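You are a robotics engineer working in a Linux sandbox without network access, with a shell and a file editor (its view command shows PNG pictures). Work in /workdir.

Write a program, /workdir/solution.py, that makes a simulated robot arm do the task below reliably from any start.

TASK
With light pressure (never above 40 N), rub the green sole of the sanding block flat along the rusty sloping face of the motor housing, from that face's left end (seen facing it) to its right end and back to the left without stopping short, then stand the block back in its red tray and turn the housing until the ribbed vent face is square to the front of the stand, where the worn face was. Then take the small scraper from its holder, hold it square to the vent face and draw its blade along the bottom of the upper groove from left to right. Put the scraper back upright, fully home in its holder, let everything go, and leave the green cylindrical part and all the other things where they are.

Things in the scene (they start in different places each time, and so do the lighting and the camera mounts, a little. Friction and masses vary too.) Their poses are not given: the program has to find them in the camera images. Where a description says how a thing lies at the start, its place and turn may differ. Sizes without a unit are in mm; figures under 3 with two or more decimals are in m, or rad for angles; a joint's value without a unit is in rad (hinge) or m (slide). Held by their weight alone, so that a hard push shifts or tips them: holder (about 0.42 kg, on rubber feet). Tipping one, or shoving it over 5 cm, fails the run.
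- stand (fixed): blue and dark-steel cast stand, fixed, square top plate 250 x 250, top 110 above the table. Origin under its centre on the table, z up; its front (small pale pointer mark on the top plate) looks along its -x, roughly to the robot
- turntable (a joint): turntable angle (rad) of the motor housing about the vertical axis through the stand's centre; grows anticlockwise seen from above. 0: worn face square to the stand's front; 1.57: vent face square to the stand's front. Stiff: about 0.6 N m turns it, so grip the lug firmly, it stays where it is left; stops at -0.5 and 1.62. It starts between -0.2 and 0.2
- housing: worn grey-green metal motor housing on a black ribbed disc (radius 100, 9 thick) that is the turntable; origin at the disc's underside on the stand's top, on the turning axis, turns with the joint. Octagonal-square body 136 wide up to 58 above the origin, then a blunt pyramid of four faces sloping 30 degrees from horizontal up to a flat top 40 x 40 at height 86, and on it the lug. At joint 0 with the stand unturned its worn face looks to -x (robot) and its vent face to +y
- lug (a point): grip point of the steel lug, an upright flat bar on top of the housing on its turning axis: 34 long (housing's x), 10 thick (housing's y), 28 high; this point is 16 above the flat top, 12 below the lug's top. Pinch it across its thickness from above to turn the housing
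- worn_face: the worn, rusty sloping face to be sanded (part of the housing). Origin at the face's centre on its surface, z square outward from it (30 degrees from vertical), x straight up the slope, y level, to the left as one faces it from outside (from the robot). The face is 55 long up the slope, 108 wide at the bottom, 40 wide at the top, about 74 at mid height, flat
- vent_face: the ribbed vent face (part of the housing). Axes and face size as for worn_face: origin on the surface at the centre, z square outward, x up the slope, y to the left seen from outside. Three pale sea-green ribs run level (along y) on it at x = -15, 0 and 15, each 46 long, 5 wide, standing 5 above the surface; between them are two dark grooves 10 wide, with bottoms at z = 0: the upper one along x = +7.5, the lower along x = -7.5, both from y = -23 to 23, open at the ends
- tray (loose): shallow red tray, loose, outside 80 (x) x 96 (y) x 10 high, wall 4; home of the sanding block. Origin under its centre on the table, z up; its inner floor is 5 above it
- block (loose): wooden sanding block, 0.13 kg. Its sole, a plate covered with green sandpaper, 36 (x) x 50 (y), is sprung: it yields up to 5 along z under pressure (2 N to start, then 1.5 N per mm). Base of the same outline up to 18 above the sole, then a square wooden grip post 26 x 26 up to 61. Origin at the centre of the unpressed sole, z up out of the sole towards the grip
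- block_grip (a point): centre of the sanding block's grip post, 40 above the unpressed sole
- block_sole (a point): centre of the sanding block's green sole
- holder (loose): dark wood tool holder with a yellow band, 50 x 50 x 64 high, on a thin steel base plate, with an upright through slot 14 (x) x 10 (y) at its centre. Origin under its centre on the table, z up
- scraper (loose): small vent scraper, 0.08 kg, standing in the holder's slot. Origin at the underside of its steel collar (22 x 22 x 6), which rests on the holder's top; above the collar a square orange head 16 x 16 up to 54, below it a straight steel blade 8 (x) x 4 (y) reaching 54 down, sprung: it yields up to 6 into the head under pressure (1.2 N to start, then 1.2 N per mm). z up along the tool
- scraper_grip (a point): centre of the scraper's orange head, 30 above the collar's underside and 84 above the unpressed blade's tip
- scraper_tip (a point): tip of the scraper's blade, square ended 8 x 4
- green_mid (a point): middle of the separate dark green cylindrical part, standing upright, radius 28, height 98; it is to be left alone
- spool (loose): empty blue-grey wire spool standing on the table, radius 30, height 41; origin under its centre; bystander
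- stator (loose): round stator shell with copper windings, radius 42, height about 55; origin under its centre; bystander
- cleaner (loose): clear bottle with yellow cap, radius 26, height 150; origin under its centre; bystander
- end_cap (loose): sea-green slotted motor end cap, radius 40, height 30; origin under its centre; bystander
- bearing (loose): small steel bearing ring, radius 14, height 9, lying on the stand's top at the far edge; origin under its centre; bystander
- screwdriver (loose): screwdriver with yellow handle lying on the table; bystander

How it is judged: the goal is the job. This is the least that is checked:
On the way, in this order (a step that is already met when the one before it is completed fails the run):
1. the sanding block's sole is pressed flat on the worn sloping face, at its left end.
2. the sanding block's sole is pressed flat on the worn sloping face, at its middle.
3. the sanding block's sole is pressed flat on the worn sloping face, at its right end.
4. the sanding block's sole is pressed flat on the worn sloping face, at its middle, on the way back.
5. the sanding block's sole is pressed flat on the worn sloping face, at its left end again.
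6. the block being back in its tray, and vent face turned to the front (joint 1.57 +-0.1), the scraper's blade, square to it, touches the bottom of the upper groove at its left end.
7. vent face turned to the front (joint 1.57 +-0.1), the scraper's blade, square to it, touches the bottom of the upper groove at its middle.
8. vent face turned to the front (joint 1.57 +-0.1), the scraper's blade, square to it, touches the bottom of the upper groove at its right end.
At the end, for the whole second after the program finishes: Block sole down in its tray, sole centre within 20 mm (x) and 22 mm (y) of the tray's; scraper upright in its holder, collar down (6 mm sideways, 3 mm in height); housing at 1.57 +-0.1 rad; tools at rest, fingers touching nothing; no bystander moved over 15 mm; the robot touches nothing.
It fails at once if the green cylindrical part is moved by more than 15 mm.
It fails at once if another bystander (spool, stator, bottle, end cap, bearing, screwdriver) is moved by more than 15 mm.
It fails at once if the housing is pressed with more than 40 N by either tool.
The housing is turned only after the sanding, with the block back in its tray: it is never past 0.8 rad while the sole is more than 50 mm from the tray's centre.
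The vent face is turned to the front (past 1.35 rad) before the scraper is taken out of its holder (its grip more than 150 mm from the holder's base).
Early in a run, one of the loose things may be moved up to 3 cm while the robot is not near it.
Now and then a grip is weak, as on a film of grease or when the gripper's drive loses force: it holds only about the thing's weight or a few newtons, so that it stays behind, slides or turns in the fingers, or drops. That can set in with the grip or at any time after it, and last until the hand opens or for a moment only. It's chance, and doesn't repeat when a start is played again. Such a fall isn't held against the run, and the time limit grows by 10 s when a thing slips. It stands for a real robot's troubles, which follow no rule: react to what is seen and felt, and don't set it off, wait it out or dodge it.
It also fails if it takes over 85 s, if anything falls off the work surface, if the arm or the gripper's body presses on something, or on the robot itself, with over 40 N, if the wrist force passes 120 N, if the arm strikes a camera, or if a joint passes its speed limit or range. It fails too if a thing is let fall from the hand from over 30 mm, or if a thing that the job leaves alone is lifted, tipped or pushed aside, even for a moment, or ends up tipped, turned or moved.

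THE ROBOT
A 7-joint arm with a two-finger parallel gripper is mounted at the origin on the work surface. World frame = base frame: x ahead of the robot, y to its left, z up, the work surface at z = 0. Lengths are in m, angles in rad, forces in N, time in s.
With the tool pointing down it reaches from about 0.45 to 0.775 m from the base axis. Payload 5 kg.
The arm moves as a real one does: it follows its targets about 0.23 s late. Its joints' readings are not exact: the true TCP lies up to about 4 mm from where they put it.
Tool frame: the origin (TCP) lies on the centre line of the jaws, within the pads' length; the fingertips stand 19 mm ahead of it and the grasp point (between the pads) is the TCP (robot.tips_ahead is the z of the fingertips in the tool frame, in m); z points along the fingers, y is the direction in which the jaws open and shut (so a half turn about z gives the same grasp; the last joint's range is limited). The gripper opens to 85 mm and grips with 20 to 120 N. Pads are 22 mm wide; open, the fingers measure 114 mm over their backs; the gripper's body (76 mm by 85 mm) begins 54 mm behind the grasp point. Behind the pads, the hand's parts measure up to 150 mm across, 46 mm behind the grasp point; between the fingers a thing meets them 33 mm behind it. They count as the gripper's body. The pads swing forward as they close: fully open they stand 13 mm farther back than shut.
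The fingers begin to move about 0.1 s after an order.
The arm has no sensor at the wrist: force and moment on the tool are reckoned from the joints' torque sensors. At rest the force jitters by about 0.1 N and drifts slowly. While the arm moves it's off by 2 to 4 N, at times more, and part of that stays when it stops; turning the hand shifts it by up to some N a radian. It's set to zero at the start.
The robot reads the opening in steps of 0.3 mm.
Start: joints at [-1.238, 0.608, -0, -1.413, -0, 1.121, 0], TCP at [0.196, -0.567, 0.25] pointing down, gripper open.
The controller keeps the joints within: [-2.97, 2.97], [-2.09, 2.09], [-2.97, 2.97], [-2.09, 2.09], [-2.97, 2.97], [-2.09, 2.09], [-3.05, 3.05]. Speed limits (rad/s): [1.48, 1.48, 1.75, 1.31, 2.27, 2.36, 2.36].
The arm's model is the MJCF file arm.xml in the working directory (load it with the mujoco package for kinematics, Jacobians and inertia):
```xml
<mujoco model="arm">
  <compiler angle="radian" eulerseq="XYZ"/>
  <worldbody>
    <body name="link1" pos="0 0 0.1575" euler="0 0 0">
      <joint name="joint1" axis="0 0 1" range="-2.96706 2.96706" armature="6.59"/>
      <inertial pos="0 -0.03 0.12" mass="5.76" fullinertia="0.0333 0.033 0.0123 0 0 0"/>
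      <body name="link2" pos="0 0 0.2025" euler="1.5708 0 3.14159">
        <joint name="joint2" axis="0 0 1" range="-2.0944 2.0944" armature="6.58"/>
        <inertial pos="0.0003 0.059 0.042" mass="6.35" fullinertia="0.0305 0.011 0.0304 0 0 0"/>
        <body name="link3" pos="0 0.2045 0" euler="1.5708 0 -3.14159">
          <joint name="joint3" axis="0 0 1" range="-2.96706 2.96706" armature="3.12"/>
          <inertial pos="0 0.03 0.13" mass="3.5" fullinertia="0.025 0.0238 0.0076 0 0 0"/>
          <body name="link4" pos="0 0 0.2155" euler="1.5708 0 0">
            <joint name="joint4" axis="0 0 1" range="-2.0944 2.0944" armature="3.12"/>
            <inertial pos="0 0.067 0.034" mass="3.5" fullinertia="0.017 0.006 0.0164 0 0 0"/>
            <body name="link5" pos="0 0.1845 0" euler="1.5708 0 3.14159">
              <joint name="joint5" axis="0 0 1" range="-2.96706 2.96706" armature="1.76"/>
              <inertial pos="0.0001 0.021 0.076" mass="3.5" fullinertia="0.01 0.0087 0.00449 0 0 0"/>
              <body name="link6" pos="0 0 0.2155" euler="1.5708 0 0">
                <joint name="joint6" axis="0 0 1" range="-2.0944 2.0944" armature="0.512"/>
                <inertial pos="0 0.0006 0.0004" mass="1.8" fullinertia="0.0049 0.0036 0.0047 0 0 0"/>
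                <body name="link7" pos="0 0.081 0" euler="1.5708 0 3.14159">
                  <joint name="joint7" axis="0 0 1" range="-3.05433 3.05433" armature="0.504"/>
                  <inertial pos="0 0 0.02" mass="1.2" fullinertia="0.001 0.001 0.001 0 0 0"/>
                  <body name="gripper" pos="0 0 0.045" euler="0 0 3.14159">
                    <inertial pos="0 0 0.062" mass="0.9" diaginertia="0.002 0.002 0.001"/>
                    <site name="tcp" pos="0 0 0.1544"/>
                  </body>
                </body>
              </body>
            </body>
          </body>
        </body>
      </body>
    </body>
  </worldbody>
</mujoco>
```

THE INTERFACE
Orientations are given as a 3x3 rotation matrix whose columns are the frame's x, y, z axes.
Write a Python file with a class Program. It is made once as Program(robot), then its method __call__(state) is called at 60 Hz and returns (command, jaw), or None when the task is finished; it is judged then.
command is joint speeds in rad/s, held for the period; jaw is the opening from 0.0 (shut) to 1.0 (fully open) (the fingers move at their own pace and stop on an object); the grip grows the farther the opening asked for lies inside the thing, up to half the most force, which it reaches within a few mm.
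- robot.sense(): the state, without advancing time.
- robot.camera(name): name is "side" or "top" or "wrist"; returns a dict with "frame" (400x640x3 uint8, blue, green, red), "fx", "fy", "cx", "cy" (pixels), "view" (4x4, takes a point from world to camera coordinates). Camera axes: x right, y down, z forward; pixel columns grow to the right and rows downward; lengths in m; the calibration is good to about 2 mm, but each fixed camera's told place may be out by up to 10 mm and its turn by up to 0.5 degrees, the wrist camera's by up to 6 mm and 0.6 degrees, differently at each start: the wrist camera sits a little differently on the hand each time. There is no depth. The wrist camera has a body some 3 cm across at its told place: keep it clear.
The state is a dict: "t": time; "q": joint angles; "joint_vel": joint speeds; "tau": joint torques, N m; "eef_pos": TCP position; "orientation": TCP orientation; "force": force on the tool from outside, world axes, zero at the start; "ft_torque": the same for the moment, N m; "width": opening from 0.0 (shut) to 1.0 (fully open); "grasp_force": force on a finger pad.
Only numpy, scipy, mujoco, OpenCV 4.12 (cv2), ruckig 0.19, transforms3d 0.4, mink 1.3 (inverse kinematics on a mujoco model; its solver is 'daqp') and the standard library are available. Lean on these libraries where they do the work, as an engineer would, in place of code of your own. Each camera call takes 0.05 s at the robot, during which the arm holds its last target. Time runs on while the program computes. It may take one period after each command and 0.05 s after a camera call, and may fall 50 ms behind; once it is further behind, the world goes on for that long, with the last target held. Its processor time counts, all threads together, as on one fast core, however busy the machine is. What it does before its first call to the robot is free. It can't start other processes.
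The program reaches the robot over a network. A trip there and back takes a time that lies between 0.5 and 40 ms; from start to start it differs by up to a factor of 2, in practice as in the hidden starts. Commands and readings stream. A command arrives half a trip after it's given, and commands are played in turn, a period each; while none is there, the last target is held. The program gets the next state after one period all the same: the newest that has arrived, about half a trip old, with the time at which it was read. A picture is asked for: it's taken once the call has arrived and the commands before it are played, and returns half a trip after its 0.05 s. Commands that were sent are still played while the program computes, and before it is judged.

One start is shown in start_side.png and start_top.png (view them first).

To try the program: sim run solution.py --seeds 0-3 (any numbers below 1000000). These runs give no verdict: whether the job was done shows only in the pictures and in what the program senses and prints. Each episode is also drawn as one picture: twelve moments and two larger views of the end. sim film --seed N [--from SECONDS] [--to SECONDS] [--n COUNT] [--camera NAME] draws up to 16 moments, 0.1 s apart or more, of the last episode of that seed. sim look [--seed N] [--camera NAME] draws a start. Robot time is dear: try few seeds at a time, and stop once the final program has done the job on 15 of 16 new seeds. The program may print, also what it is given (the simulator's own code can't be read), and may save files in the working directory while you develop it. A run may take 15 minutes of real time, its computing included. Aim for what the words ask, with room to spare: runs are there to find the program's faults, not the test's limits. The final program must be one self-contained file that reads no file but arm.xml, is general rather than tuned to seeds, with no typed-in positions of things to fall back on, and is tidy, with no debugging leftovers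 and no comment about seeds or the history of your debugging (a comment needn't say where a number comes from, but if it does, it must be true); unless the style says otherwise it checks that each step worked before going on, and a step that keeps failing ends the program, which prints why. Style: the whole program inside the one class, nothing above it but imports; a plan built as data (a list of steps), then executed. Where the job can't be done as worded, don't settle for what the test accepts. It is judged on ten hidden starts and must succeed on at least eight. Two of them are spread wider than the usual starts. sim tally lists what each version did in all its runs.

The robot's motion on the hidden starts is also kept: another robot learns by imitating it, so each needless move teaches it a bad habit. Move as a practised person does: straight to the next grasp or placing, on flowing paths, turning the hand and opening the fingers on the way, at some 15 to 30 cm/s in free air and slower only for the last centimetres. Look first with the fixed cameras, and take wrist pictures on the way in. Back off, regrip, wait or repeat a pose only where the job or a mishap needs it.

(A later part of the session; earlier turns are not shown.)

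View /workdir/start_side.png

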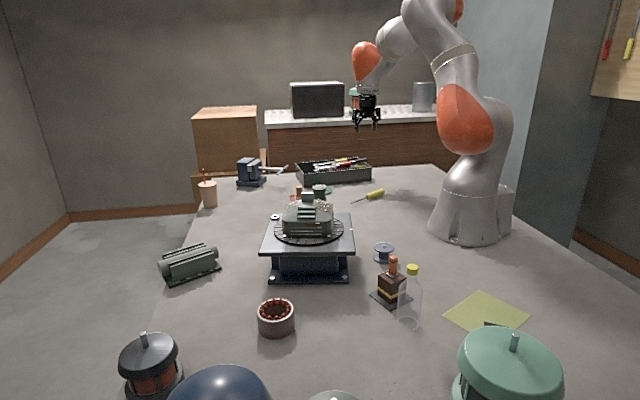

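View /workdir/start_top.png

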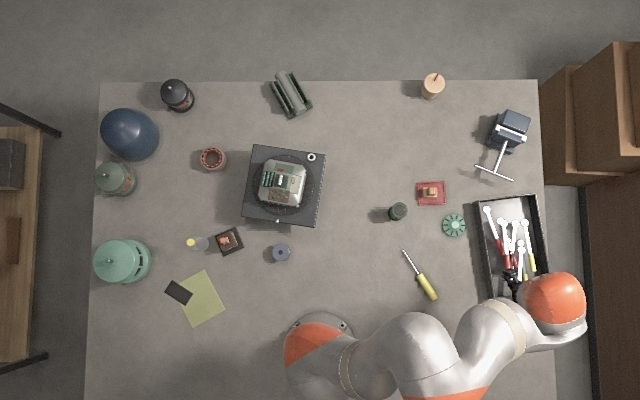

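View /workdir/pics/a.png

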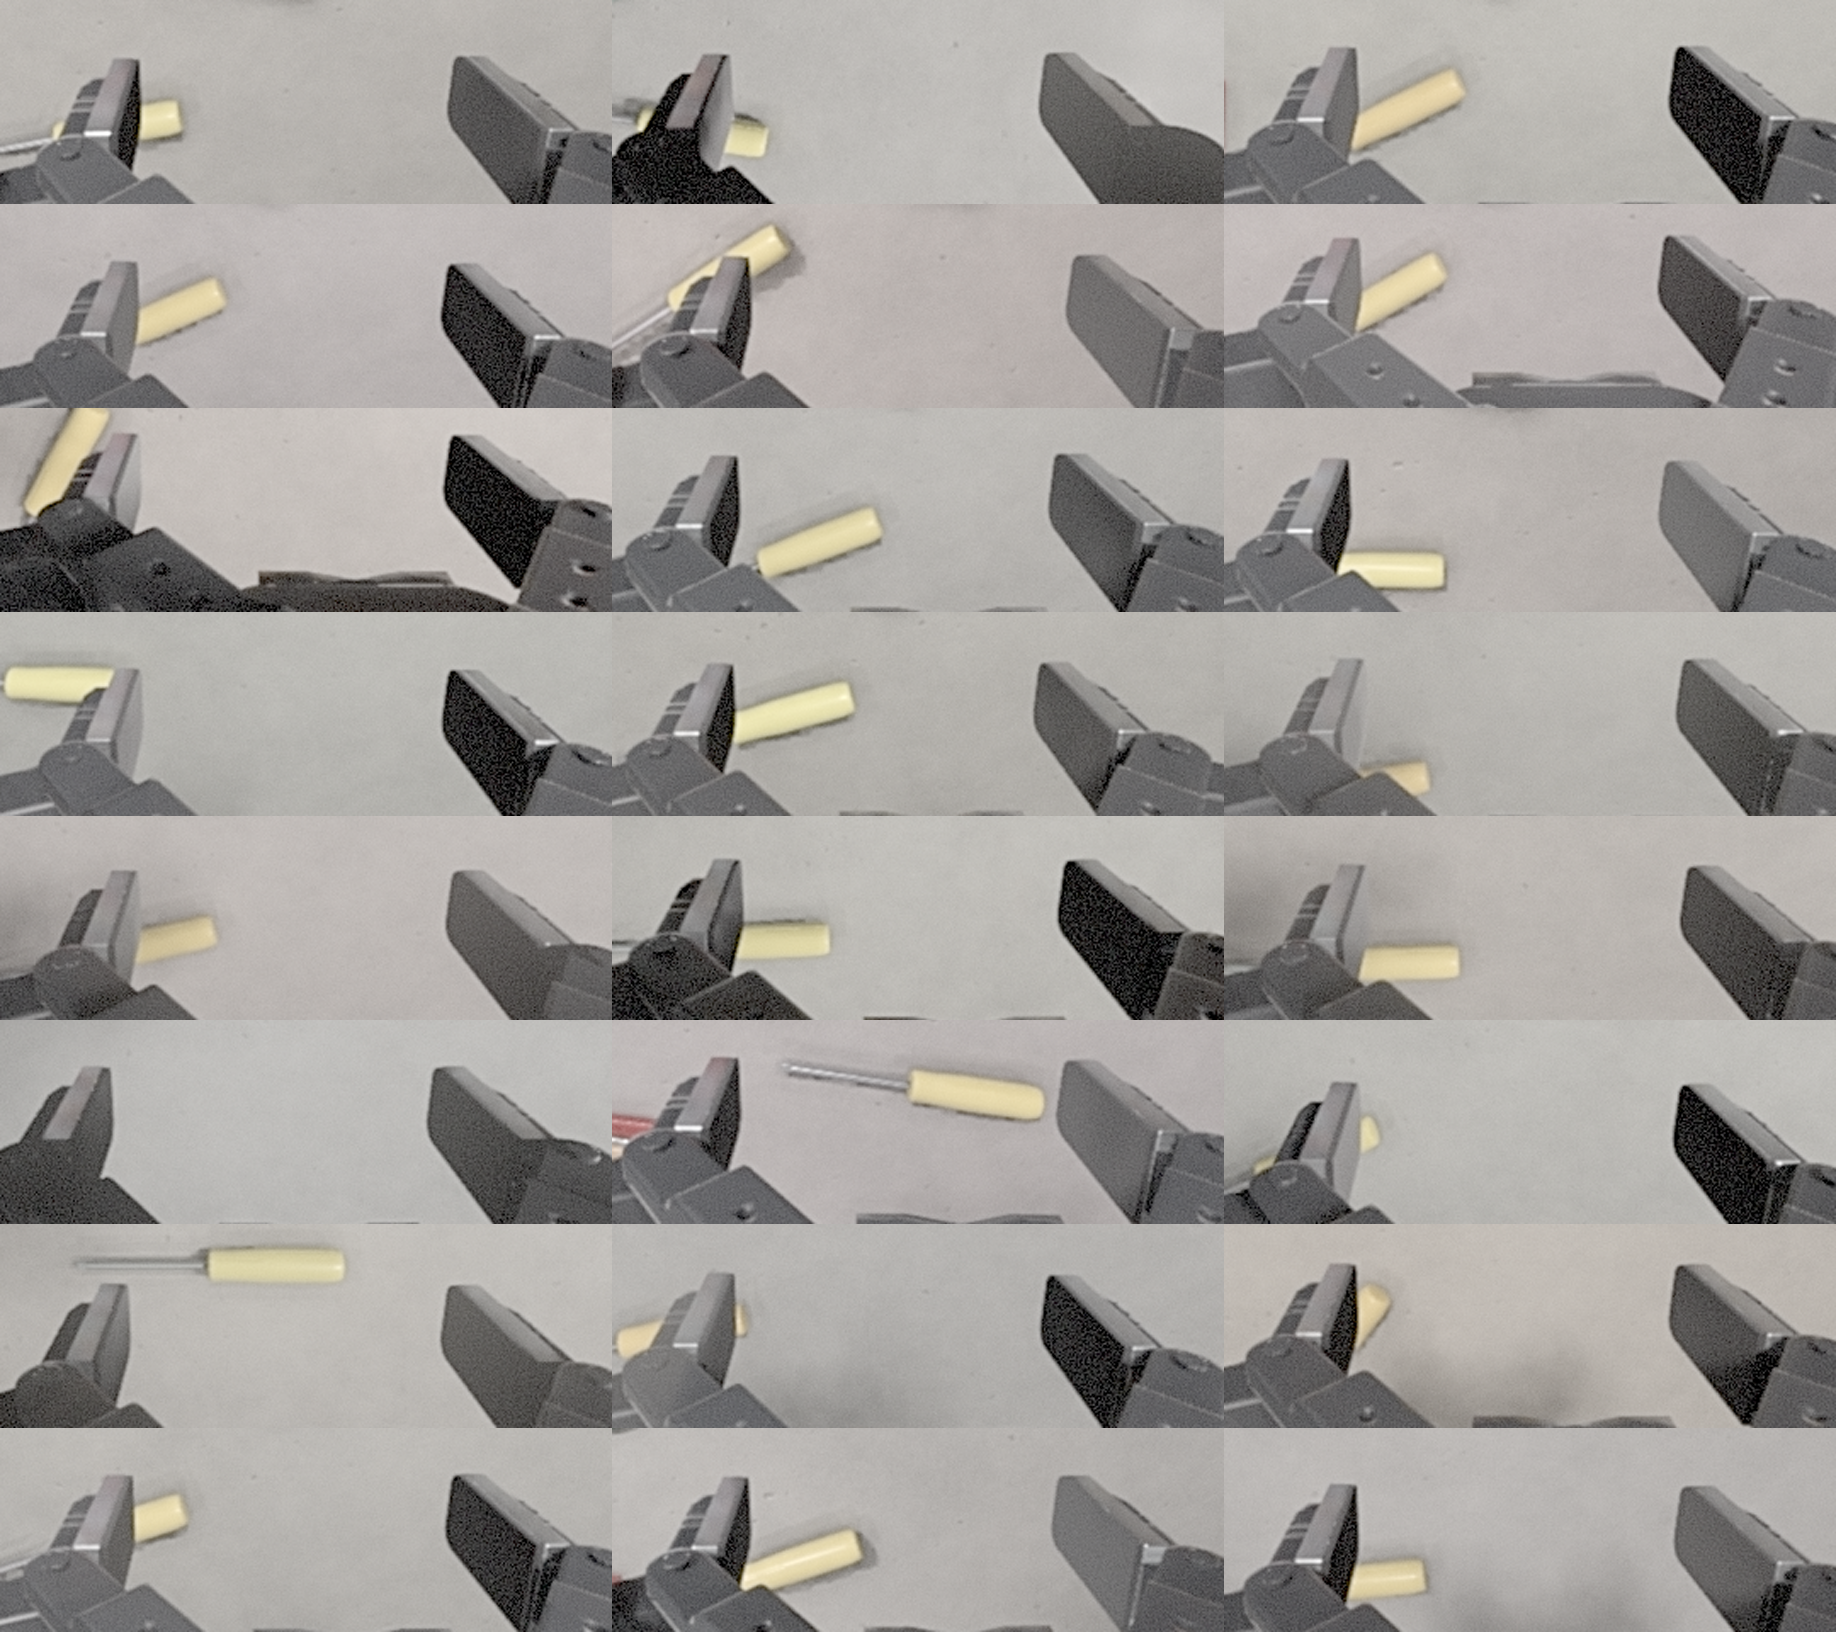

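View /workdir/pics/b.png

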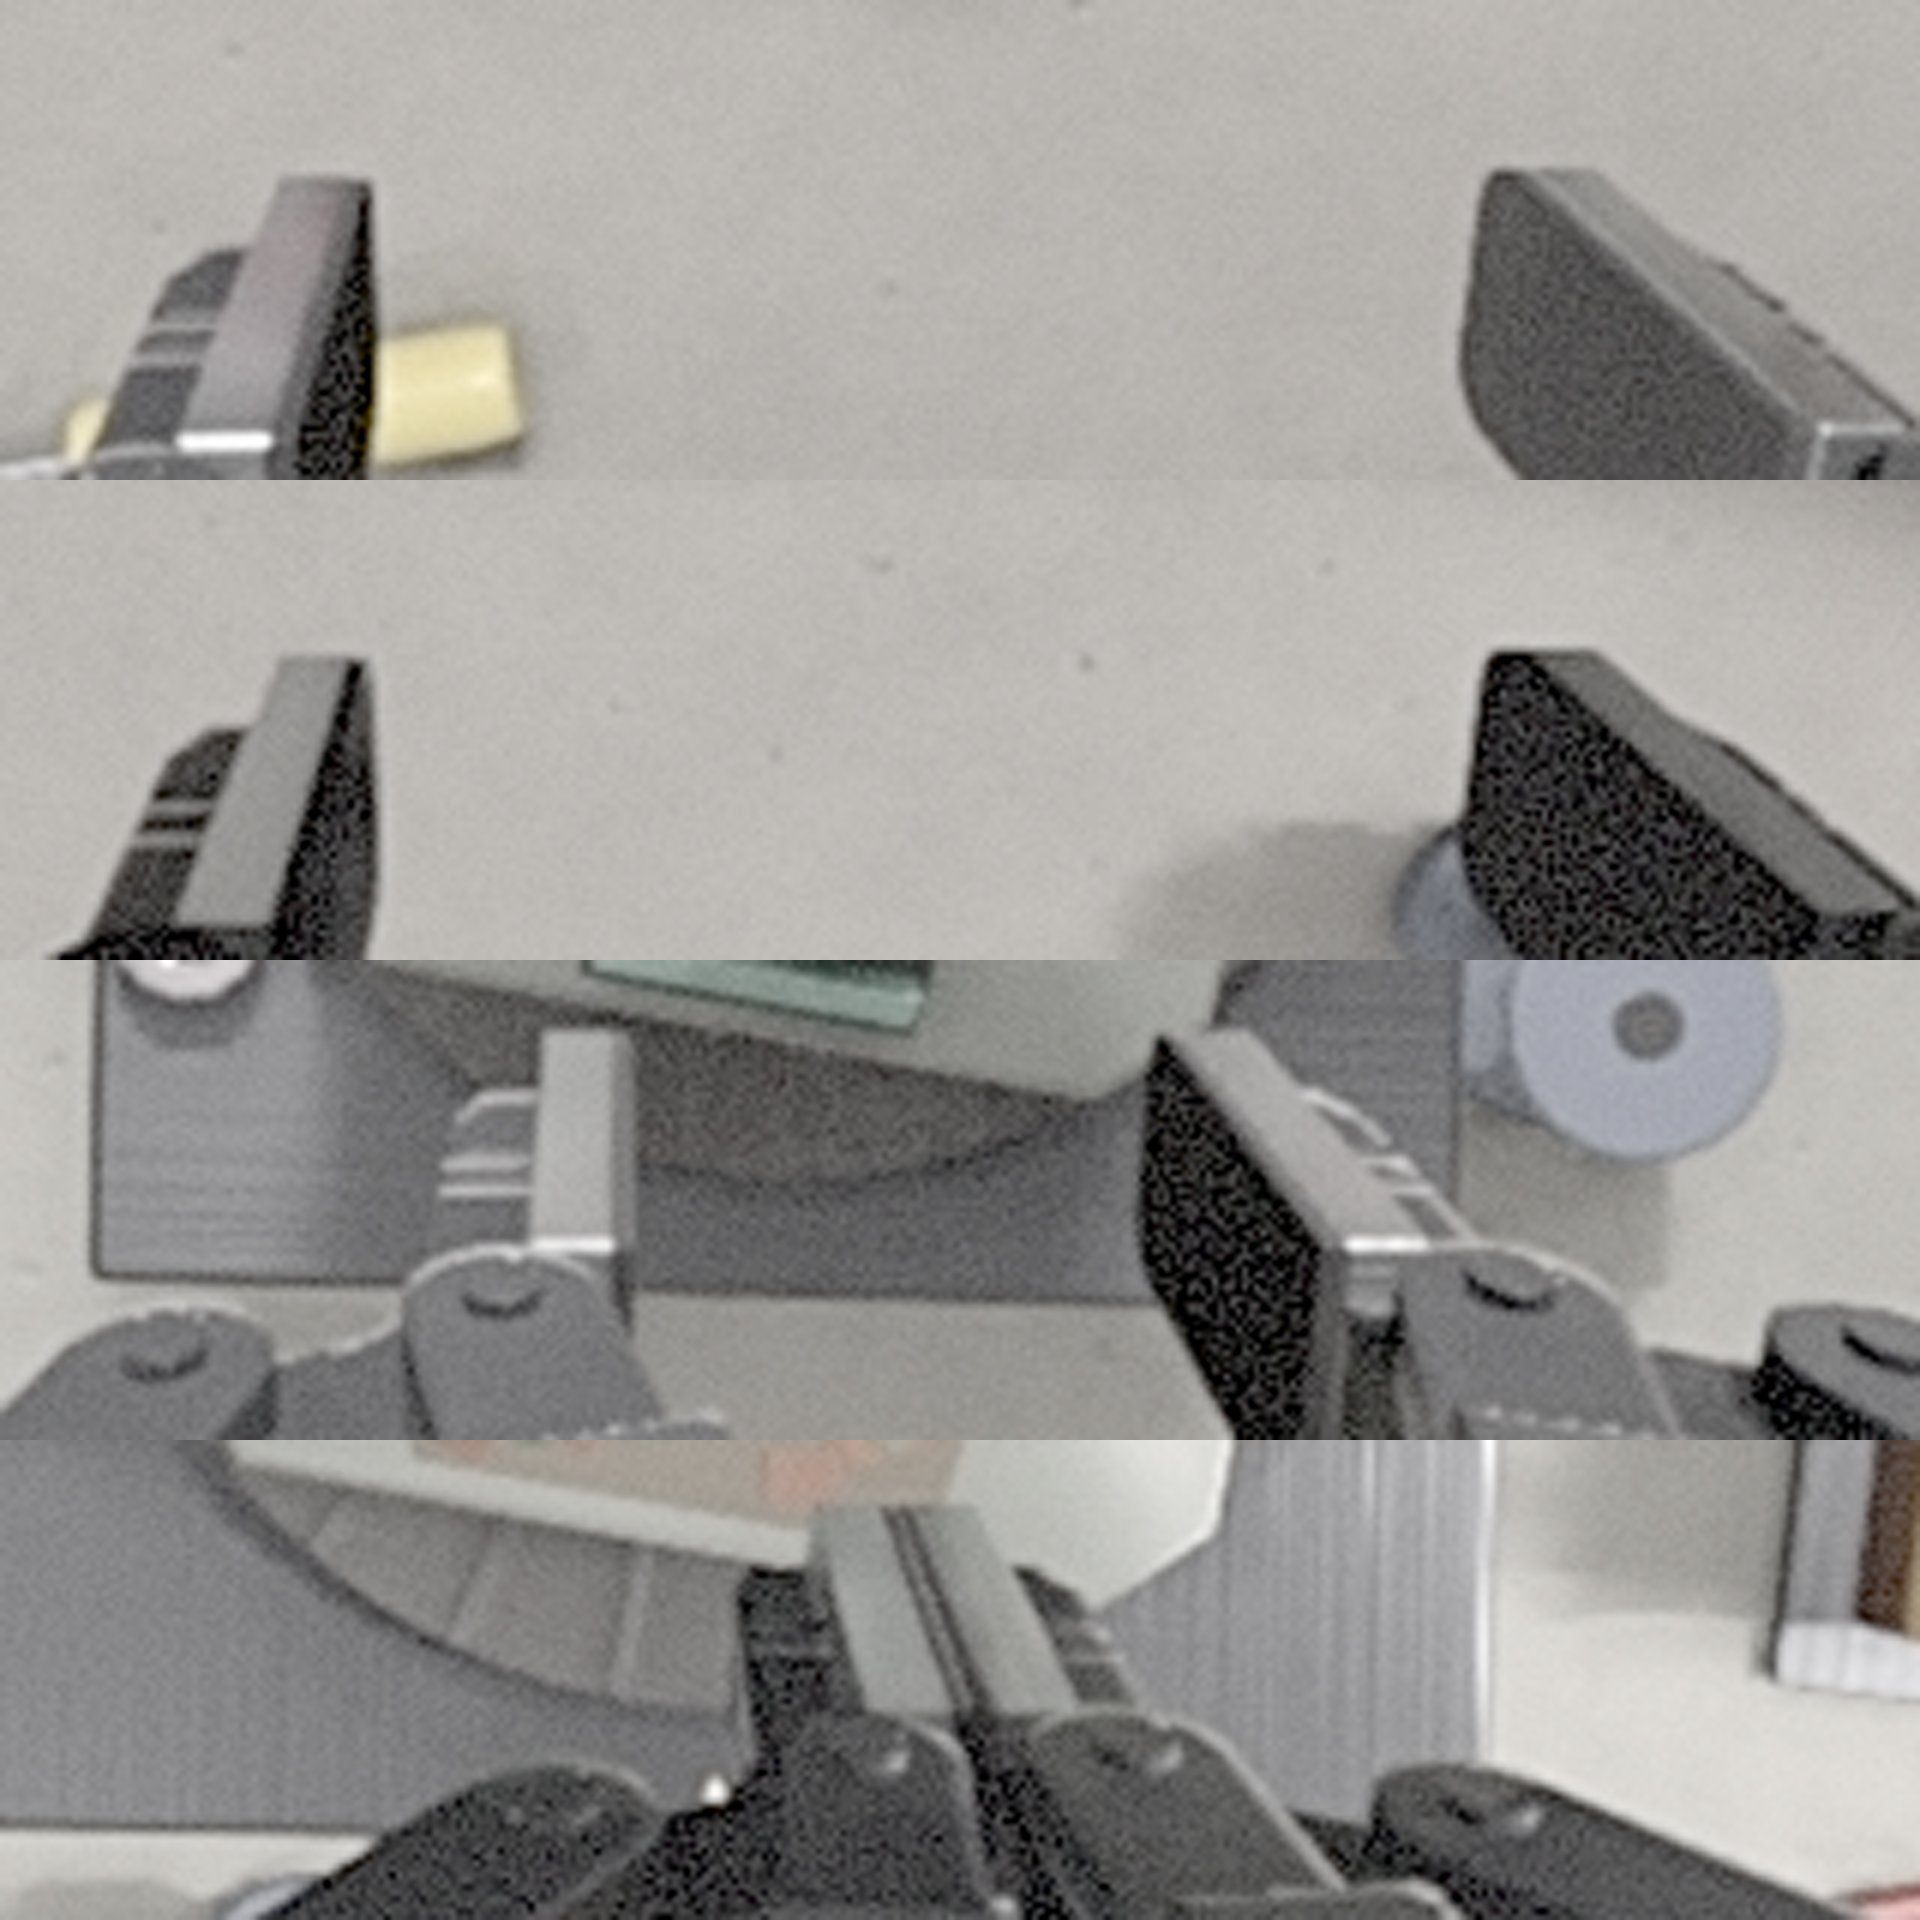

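```bash
cd /workdir; cat > dev/vis.py <<'E'
import itertools
import cv2, numpy as np
from scipy.spatial import ConvexHull
from scipy.spatial.transform import Rotation
class Vis:
    SLOPE = np.radians(30)
    @staticmethod
    def frame(xyz=(0, 0, 0), rotvec=(0, 0, 0)):
        T = np.eye(4)
        T[:3, :3] = cv2.Rodrigues(np.array(rotvec, float))[0]
        T[:3, 3] = xyz
        return T

    @staticmethod
    def apply(T, points):
        return points @ T[:3, :3].T + T[:3, 3]

    @staticmethod
    def rect(hx, hy, z, x=0.0, y=0.0):
        return np.array([[x + a * hx, y + b * hy, z] for a, b in ((1, 1), (-1, 1), (-1, -1), (1, -1))], float) / 1000

    @classmethod
    def box(cls, hx, hy, z0, z1, x=0.0, y=0.0):
        return np.vstack([cls.rect(hx, hy, z0, x, y), cls.rect(hx, hy, z1, x, y)])

    @staticmethod
    def ring(corners):
        return list(zip(corners, np.roll(corners, -1, axis=0)))

    @staticmethod
    def uprights(box):
        return list(zip(box[:4], box[4:]))

    @staticmethod
    def shape(edges, solids, spacing):
        points, tangents = [np.zeros((0,3))], [np.zeros((0,3))]
        for a, b in edges:
            length = np.linalg.norm(b - a)
            n = max(2, round(length / spacing))
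            trim = min(0.2, 0.0015 / length)
            points.append(a + np.outer(trim + (1 - 2 * trim) * (np.arange(n) + 0.5) / n, b - a))
            tangents.append(np.tile((b - a) / length, (n, 1)))
        hulls = [np.unique(ConvexHull(s).equations.round(6), axis=0) for s in solids]
        return {"points": np.vstack(points), "tangents": np.vstack(tangents), "hulls": hulls}

    def build(s):
        F,rect,box,ring,up=s.frame,s.rect,s.box,s.ring,s.uprights
        s.worn=F((-0.044,0,0.086-0.024*np.tan(s.SLOPE)),(0,-s.SLOPE,0))
        s.vent=F(rotvec=(0,0,-np.pi/2))@s.worn
        rim=np.array([[a,b,58.3] for a,b in ((68,54),(54,68),(-54,68),(-68,54),(-68,-54),(-54,-68),(54,-68),(68,-54))])/1000
        ribs=[s.apply(s.vent,box(2.5,23,0,5,x)) for x in (-15,0,15)]
        lug=box(17,5,86,114)
        sh={}
        sh['housing']=s.shape(ring(rim)+ring(rect(20,20,86))+ring(lug[4:])+[e for r in ribs for e in ring(r[4:])[::1] if np.linalg.norm(e[0]-e[1])>.01],
            [np.vstack([rim,rim*[1,1,0],rect(20,20,86)]),lug]+ribs,0.006)
        sh['stand']=s.shape(ring(rect(125,125,0)),[box(125,125,-10,0)],0.01)
        sh['tray']=s.shape(ring(rect(40,48,10))+ring(rect(36,44,10)),[],0.006)
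        base,post=box(18,25,-40,-22),box(13,13,-22,21)
        sh['block']=s.shape(ring(base[4:])+ring(post[4:])+ring(post[:4])+up(post),[base,post],0.003)
        body=box(25,25,3,64)
        sh['holder']=s.shape(ring(body[4:])+up(body)+ring(rect(38,38,3)),[body],0.005)
        collar,head,blade=box(11,11,-30,-24),box(8,8,-24,24),box(4,2,-84,-30)
        sh['scraper']=s.shape(ring(collar[4:])+ring(head[4:])+up(head)+up(blade)+ring(blade[:4]),[collar,head,blade],0.003)
        t=s.TIP
        L=lambda *p:(np.array(p[:3])/1000,np.array(p[3:])/1000)
        sh['pads']=s.shape([L(11,42,t,11,50.5,t),L(11,-42,t,11,-50.5,t)]*2+[L(-8,42.5,t,9,42.5,t),L(-8,-42.5,t,9,-42.5,t),
              L(-11,42.5,t-3,-11,42.5,t-30),L(11,50,t,11,50,t-12),L(11,-50,t,11,-50,t-12)],[],0.0015)
        s.shapes=sh
    TIP=6.0
    def hand_hulls(s,width):
        y=width*42.5
        return s.shape([],[b for k in (-1,1) for b in (s.box(12.5,7,-22,21,0,k*(y+6)),s.box(21,(70-y*.6)/2,-70,-14,0,k*(70+y*.6)/2))]+[s.box(40,45,-150,-50)],1)['hulls']

    @staticmethod
    def project(pic, points):
        c = points @ pic["view"][:3, :3].T + pic["view"][:3, 3]
        return c[..., :2] / np.maximum(c[..., 2:], 0.01) * (pic["fx"], pic["fy"]) + (pic["cx"], pic["cy"])

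    def outline(s, pic, shape, T, screens):
        points = s.apply(T, shape["points"])
        eye = np.linalg.inv(pic["view"])[:3, 3]
        uv = s.project(pic, points)
        along = s.project(pic, points + 0.001 * shape["tangents"] @ T[:3, :3].T) - uv
        length = np.linalg.norm(along, axis=1)
        seen = (uv > 6).all(1) & (uv < (633, 393)).all(1) & (length > 0.25*np.median(length))
        for hulls, H in [(shape["hulls"], T), *screens]:
            inv = np.linalg.inv(H)
            p, e = s.apply(inv, points), s.apply(inv, eye)
            for hull in hulls:
                a, b = p @ hull[:, :3].T + hull[:, 3] + 0.0002, hull[:, :3] @ e + hull[:, 3]
                cut = a / np.where(abs(a - b) < 1e-9, 1e-9, a - b)
                enter = np.where(a > b, cut, 0).max(1).clip(0)
                leave = np.where(a <= b, cut, 1).min(1).clip(None, 1)
                seen &= enter >= leave
        return seen, uv, along[:, ::-1] * (1, -1) / (length[:, None]+1e-9)

    def jacobian(s, pic, points, T):
        uv = s.project(pic, s.apply(T, points))
        moves = np.concatenate([np.broadcast_to(np.eye(3)[:, None], (3, *points.shape)), np.cross(np.eye(3)[:, None], points)])
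        return uv, (s.project(pic, s.apply(T, points + 1e-5 * moves)) - uv).transpose(1, 2, 0) / 1e-5

    def search(s, pic, shape, guesses, reach, screens):
        views=[s.outline(pic,shape,T,screens) for T in guesses]
        best=(0,None,None)
        views=[(T,uv[seen],n[seen],seen) for T,(seen,uv,n) in zip(guesses,views) if seen.sum()>12]
        if not views: return None
        r=int(reach*pic['fx']/s.apply(pic['view'],guesses[0][:3,3])[2])+1
        allp=np.vstack([v[1] for v in views]); lo=allp.min(0).astype(int)-r-2; hi=allp.max(0).astype(int)+r+3
        im=cv2.getRectSubPix(pic['frame'],tuple(int(k) for k in hi-lo+1),tuple((lo+hi)/2),patchType=cv2.CV_32F)
        im=cv2.GaussianBlur(im,(0,0),1.0)
        gx,gy=cv2.Sobel(im,-1,1,0,scale=1/8),cv2.Sobel(im,-1,0,1,scale=1/8)
        one=np.ones((1,3),np.float32)/3
        c,d=cv2.transform(gx*gx-gy*gy,one),cv2.transform(2*gx*gy,one)
        gain=1/(cv2.magnitude(c,d)+16)
        maps=[cv2.GaussianBlur(np.maximum((c*np.float32(np.cos(2*a))+d*np.float32(np.sin(2*a)))*gain,0)**2,(0,0),1.0) for a in np.arange(8)*np.pi/8]
        win=np.lib.stride_tricks.sliding_window_view(np.array(maps),(2*r+1,2*r+1),axis=(1,2))
        found=[]
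        for T,uv,n,seen in views:
            yield
            k=np.round(np.arctan2(n[:,1],n[:,0])*8/np.pi).astype(int)%8
            u,v=(np.round(uv).astype(int)-lo-r).T
            score=win[k,v,u].mean(0)
            _,top,_,at=cv2.minMaxLoc(score)
            found.append((top,T,np.array(at)-r))
        top,T,shift=max(found,key=lambda f:f[0])
        return T,shift,top

    def refine(s,pic,shape,T,sigma,screens,shift=(0,0),reaches=(4,3,2,2)):
        sigma=np.array(sigma); T0=T
        seen,uv,n=s.outline(pic,shape,T,screens)
        J=s.jacobian(pic,shape['points'][seen],T)[1].reshape(-1,6)*sigma
        x=np.linalg.solve(J.T@J+np.eye(6)*seen.sum(),J.T@np.tile(shift,seen.sum()))
        if 'soft' not in pic: pic['soft']=cv2.GaussianBlur(pic['frame'].astype(np.float32),(0,0),0.7)
        for reach in reaches:
            yield
            T=T0@s.frame((x*sigma)[:3],(x*sigma)[3:])
            seen,uv,n=s.outline(pic,shape,T,screens)
            if seen.sum()<12: return T,0
            uv,n=uv[seen],n[seen]
            steps=np.arange(-reach-1,reach+1.1,0.5)
            prof=0
            for side in (-1,0,1):
                grid=(uv[:,None]+steps[:,None]*n[:,None]+side*(n[:,::-1]*(1,-1))[:,None]).astype(np.float32)
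                prof=prof+cv2.remap(pic['soft'],grid,None,cv2.INTER_LINEAR)/3
            g=np.sqrt(((prof[:,2:]-prof[:,:-2])**2).mean(2))
            l,m,r=g[:,:-2],g[:,1:-1],g[:,2:]
            peak=(m>=l)&(m>r)&(m>2.5)
            off=steps[2:-2]+0.25*(l-r)/np.minimum(l-2*m+r,-1e-6)*peak
            merit=peak*np.sqrt(m)*np.exp(-0.5*(off/reach)**2)
            i=merit.argmax(1); rows=np.arange(len(i)); e=off[rows,i]; w0=peak[rows,i]*m[rows,i]/(m[rows,i]+6)
            A=np.einsum('ni,nij->nj',n,s.jacobian(pic,shape['points'][seen],T)[1])*sigma
            dx=np.zeros(6)
            for _ in range(4):
                w=w0/(1+((e-A@dx)/(0.3*reach))**2)**2*0.5
                dx=np.linalg.solve(A.T@(A*w[:,None])+np.eye(6),A.T@(w*e)-x)
            x=x+dx
        res=e-A@dx
        s.dbg=(uv+n*(A@dx)[:,None],n,res,w0,shape['points'][seen])
        return T0@s.frame((x*sigma)[:3],(x*sigma)[3:]),np.mean((abs(res)<1)&(w0>0))
def run(g):
    try:
        while True: next(g)
    except StopIteration as e: return e.value
def draw(pic,dbgs,size=450):
    allp=np.vstack([d[0] for d in dbgs]); c=(allp.min(0)+allp.max(0))/2; f=size/((allp.max(0)-allp.min(0)).max()+24)
    M=np.array([[f,0,size/2-f*c[0]],[0,f,size/2-f*c[1]]])
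    im=cv2.warpAffine(pic['frame'],M,(size,size),flags=cv2.INTER_CUBIC)
    for uv,n,res,w,_ in dbgs:
        for p,r,k in zip(uv,res,w):
            q=M@np.r_[p,1]; cv2.circle(im,(int(q[0]*8),int(q[1]*8)),10,(0,255,0) if abs(r)<1 and k>0 else (255,0,255),-1,cv2.LINE_AA,3)
    return im
E
cat > dev/t3.py <<'E'
import sys; sys.path.insert(0,'dev')
from vis import *; import pickle,time
from base import Base
np.set_printoptions(precision=2,suppress=True,linewidth=150); cv2.setNumThreads(1)
s=Vis(); s.build(); F=s.frame
def hand(st):
    T=np.eye(4);T[:3,:3]=st['orientation'];T[:3,3]=st['eef_pos'];return T
def vec(T): return np.r_[T[:3,3],cv2.Rodrigues(T[:3,:3])[0].ravel()]*1000
def fit(pic,name,G,reach,sig,scr):
    T,sh,top=run(s.search(pic,s.shapes[name],G,reach,scr))
    T,q=run(s.refine(pic,s.shapes[name],T,sig,scr,sh)); return T,q,top
def calib(pic,st):
    H=hand(st); T,q,top=fit(pic,'pads',[H],0.011,[.004,.004,.004,1e-4,1e-4,.006],[])
    M=np.linalg.inv(pic['view']@H)  # told mount
    Mt=np.linalg.inv(pic['view']@T)
    return np.linalg.inv(Mt)@M, vec(np.linalg.inv(H)@T),q,top
if __name__=='__main__':
  ims=[];V=[]
  for k in range(24):
    d=pickle.load(open(f'data/p{k:02d}.pkl','rb')); C,v,q,top=calib(d['wrist'],d['st']); print(k,v,q,top); V.append(v); ims.append(draw(d['wrist'],[s.dbg],600)[200:400])
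  print(np.mean(V,0),np.std(V,0))
  cv2.imwrite('pics/b.png',np.vstack([np.hstack(ims[i:i+3]) for i in range(0,24,3)]))
  ims=[]
  for e in (0,1):
    log,P=pickle.load(open(f'data/e{e:02d}.pkl','rb')); o=Base.coarse(P[0]); C,v,q,_=calib(P[1],P[1]['st']); print('mount',v,q)
    for p in P[2:]:
        t0=time.time()
        H=np.linalg.inv(p['view'])@P[1]['view']@hand(P[1]['st']); p['view']=C@p['view']; scr=[(s.hand_hulls(p['st']['width']),H)]
        S=[.02,.02,.003,.003,.003,.2]; D=[]
        if p['tag'][:2]=='tr': names=[('tray','tray',0,[-.08,0,.08]),('block','tray',.045,np.arange(-.4,.41,.1))]
        elif p['tag'][:3]=='hou': names=[('stand','stand',.11,[-.03,0,.03]),('housing','stand',.11,np.arange(-.25,.26,.05))]
        else: names=[('holder','holder',0,[-.1,0,.1]),('scraper','holder',.094,[-.1,0,.1])]
        for n,src,z,ys in names:
            x,y,a,_=o[src]
            T,q,top=fit(p,n,[F((x,y,z),(0,0,a+b)) for b in ys],0.03,S,scr); D.append(s.dbg); print(n,vec(T),round(q,2),round(top,2),round(time.time()-t0,3))
        p['T']=T
        ims.append(draw(p,D,320))
    pickle.dump(P,open(f'data/fit{e}.pkl','wb'))
  cv2.imwrite('pics/a.png',np.vstack([np.hstack(ims[i:i+6]) for i in range(0,18,6)]))
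E
OMP_NUM_THREADS=1 python dev/t3.py
```

View /workdir/pics/a.png

View /workdir/pics/b.png

```text
0 [-4.3   2.15 -2.09  0.   -0.   -4.49] 0.6 0.5289674997329712
1 [-3.05 -3.93 -2.41  0.   -0.   -3.62] 0.775 0.6178706884384155
2 [-1.95  3.34 -0.69  0.   -0.   -2.5 ] 0.7375 0.5197173953056335
3 [-4.86  0.93 -1.27 -0.    0.    0.76] 0.75 0.6949605941772461
4 [-2.02  4.77 -0.32  0.   -0.   -1.54] 0.65 0.4677901864051819
5 [ 2.14  0.66 -0.69  0.   -0.   -3.78] 0.7375 0.5670260190963745
6 [ 3.39  1.55  1.02 -0.    0.    3.98] 0.85 0.6078851222991943
7 [-1.85  0.95 -0.69  0.   -0.   -3.81] 0.6625 0.5227931141853333
8 [-1.87 -2.11 -3.22  0.   -0.    0.08] 0.6125 0.5118130445480347
9 [-4.96  1.95 -0.58 -0.   -0.    2.19] 0.6625 0.6198766827583313
10 [-2.3  -3.23 -2.28  0.   -0.   -2.46] 0.675 0.6283293962478638
11 [-0.17  3.84 -0.64 -0.    0.   -0.19] 0.3625 0.47524142265319824
12 [-3.42  1.53 -2.18  0.   -0.   -0.74] 0.7625 0.5468653440475464
13 [-1.63  3.96  3.17  0.    0.   -0.26] 0.5625 0.532899022102356
14 [-1.62  5.36 -0.24  0.   -0.   -0.5 ] 0.475 0.5027824640274048
15 [-2.56 -1.41  0.92  0.   -0.   -1.58] 0.6375 0.5360246896743774
16 [ 0.58  2.11  0.35  0.   -0.   -2.64] 0.6 0.4718894362449646
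17 [-5.95  4.   -0.06  0.   -0.   -0.1 ] 0.5125 0.5343079566955566
18 [-4.45  1.18 -0.76  0.    0.    0.  ] 0.4375 0.5185797214508057
19 [-2.13 -3.08 -1.64  0.    0.    0.3 ] 0.6375 0.6748797297477722
20 [ 0.17  2.88  1.8   0.   -0.   -0.82] 0.575 0.5243245959281921
21 [-2.12  3.7  -0.01  0.   -0.   -3.16] 0.7 0.49339061975479126
22 [-2.61  0.63 -0.06  0.   -0.   -3.31] 0.675 0.6479271054267883
23 [-4.37  4.15  0.14  0.   -0.    0.02] 0.475 0.5151278376579285
[-2.16  1.5  -0.52  0.   -0.   -1.17] [2.18 2.57 1.39 0.   0.   2.01]
mount [-2.02  3.4  -0.57  0.   -0.   -2.32] 0.7
tray [ 359.76 -316.38   -1.01    0.02    0.    194.18] 0.88 0.59 0.03
block [ 361.53 -323.91   44.94   -0.08    0.05  330.17] 0.66 0.45 0.068
tray [ 361.52 -316.81    0.04    0.      0.06  199.14] 0.69 0.49 0.025
block [ 362.16 -324.63   43.89    0.2     0.    327.12] 0.73 0.42 0.059
tray [ 361.51 -316.71    0.31    0.01    0.07  198.83] 0.71 0.5 0.029
block [ 362.62 -324.43   44.51    0.15    0.05  300.51] 0.63 0.43 0.067
stand [558.54 -80.21 107.89  -0.13   0.1   27.96] 0.9 0.64 0.027
housing [ 558.59  -81.67  111.79    0.45    0.06 -142.12] 0.83 0.63 0.078
stand [556.57 -80.53 106.37   0.15  -0.03  21.93] 0.88 0.59 0.056
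housing [ 557.55  -81.16  110.63    0.29    0.09 -136.52] 0.86 0.57 0.123
stand [557.16 -81.47 107.73   0.02   0.17  22.97] 0.84 0.56 0.038
housing [ 559.91  -81.4   111.1    -0.12    0.11 -137.68] 0.78 0.61 0.093
stand [550.86 -82.65 105.58  -0.14   0.24  22.72] 0.98 0.76 0.047
housing [ 551.99  -82.12  110.19    0.09   -0.14 -138.69] 0.86 0.61 0.103
stand [559.39 -85.99 106.64   0.15  -0.12  25.06] 0.89 0.71 0.037
housing [ 559.26  -88.28  111.64   -0.19   -0.14 -135.2 ] 0.83 0.59 0.102
holder [ 487.39 -370.51    1.47    0.02   -0.01  -65.12] 0.63 0.44 0.031
scraper [ 487.49 -370.96   93.82    0.03   -0.13   40.64] 0.55 0.36 0.072
mount [-3.87  1.69 -2.97  0.   -0.   -4.6 ] 0.6875
tray [546.28 201.6   -1.18   0.05  -0.03   6.62] 0.79 0.45 0.026
block [544.58 200.91  44.73  -0.16  -0.11 -60.03] 0.67 0.4 0.059
tray [549.82 206.16  -1.41   0.03  -0.02  10.75] 0.59 0.37 0.041
block [544.56 201.8   44.64  -0.07   0.01  89.34] 0.5 0.32 0.089
tray [550.02 206.03  -1.52   0.06   0.01  18.26] 0.63 0.38 0.034
block [545.68 200.94  43.47  -0.16   0.2  -66.35] 0.65 0.34 0.081
stand [ 627.63  -88.21  110.21    0.08    0.05 -222.54] 0.68 0.46 0.029
housing [ 625.74  -87.19  106.55    0.18   -0.03 -101.6 ] 0.71 0.51 0.076
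stand [ 622.37  -87.82  109.81   -0.05    0.05 -225.36] 0.68 0.56 0.032
housing [627.17 -86.9  107.24   1.05  -0.22 -99.05] 0.81 0.57 0.084
stand [ 624.68  -87.88  110.27   -0.02    0.03 -224.82] 0.73 0.57 0.03
housing [629.99 -86.63 107.75   0.51   0.02 -95.29] 0.75 0.6 0.074
stand [ 626.17  -87.31  110.03    0.17    0.06 -226.03] 0.68 0.52 0.034
housing [625.26 -85.1  107.55   0.22   0.02 -97.08] 0.74 0.57 0.092
stand [ 624.88  -86.47  110.31   -0.02   -0.02 -219.77] 0.64 0.39 0.032
housing [626.1  -89.41 108.89   0.02  -0.23 -98.15] 0.86 0.67 0.082
holder [ 470.37 -288.1    -0.07    0.17    0.01  311.01] 0.64 0.42 0.029
scraper [ 508.04 -300.22   93.59   -0.01   -0.03  424.61] 0.44 0.37 0.069
```

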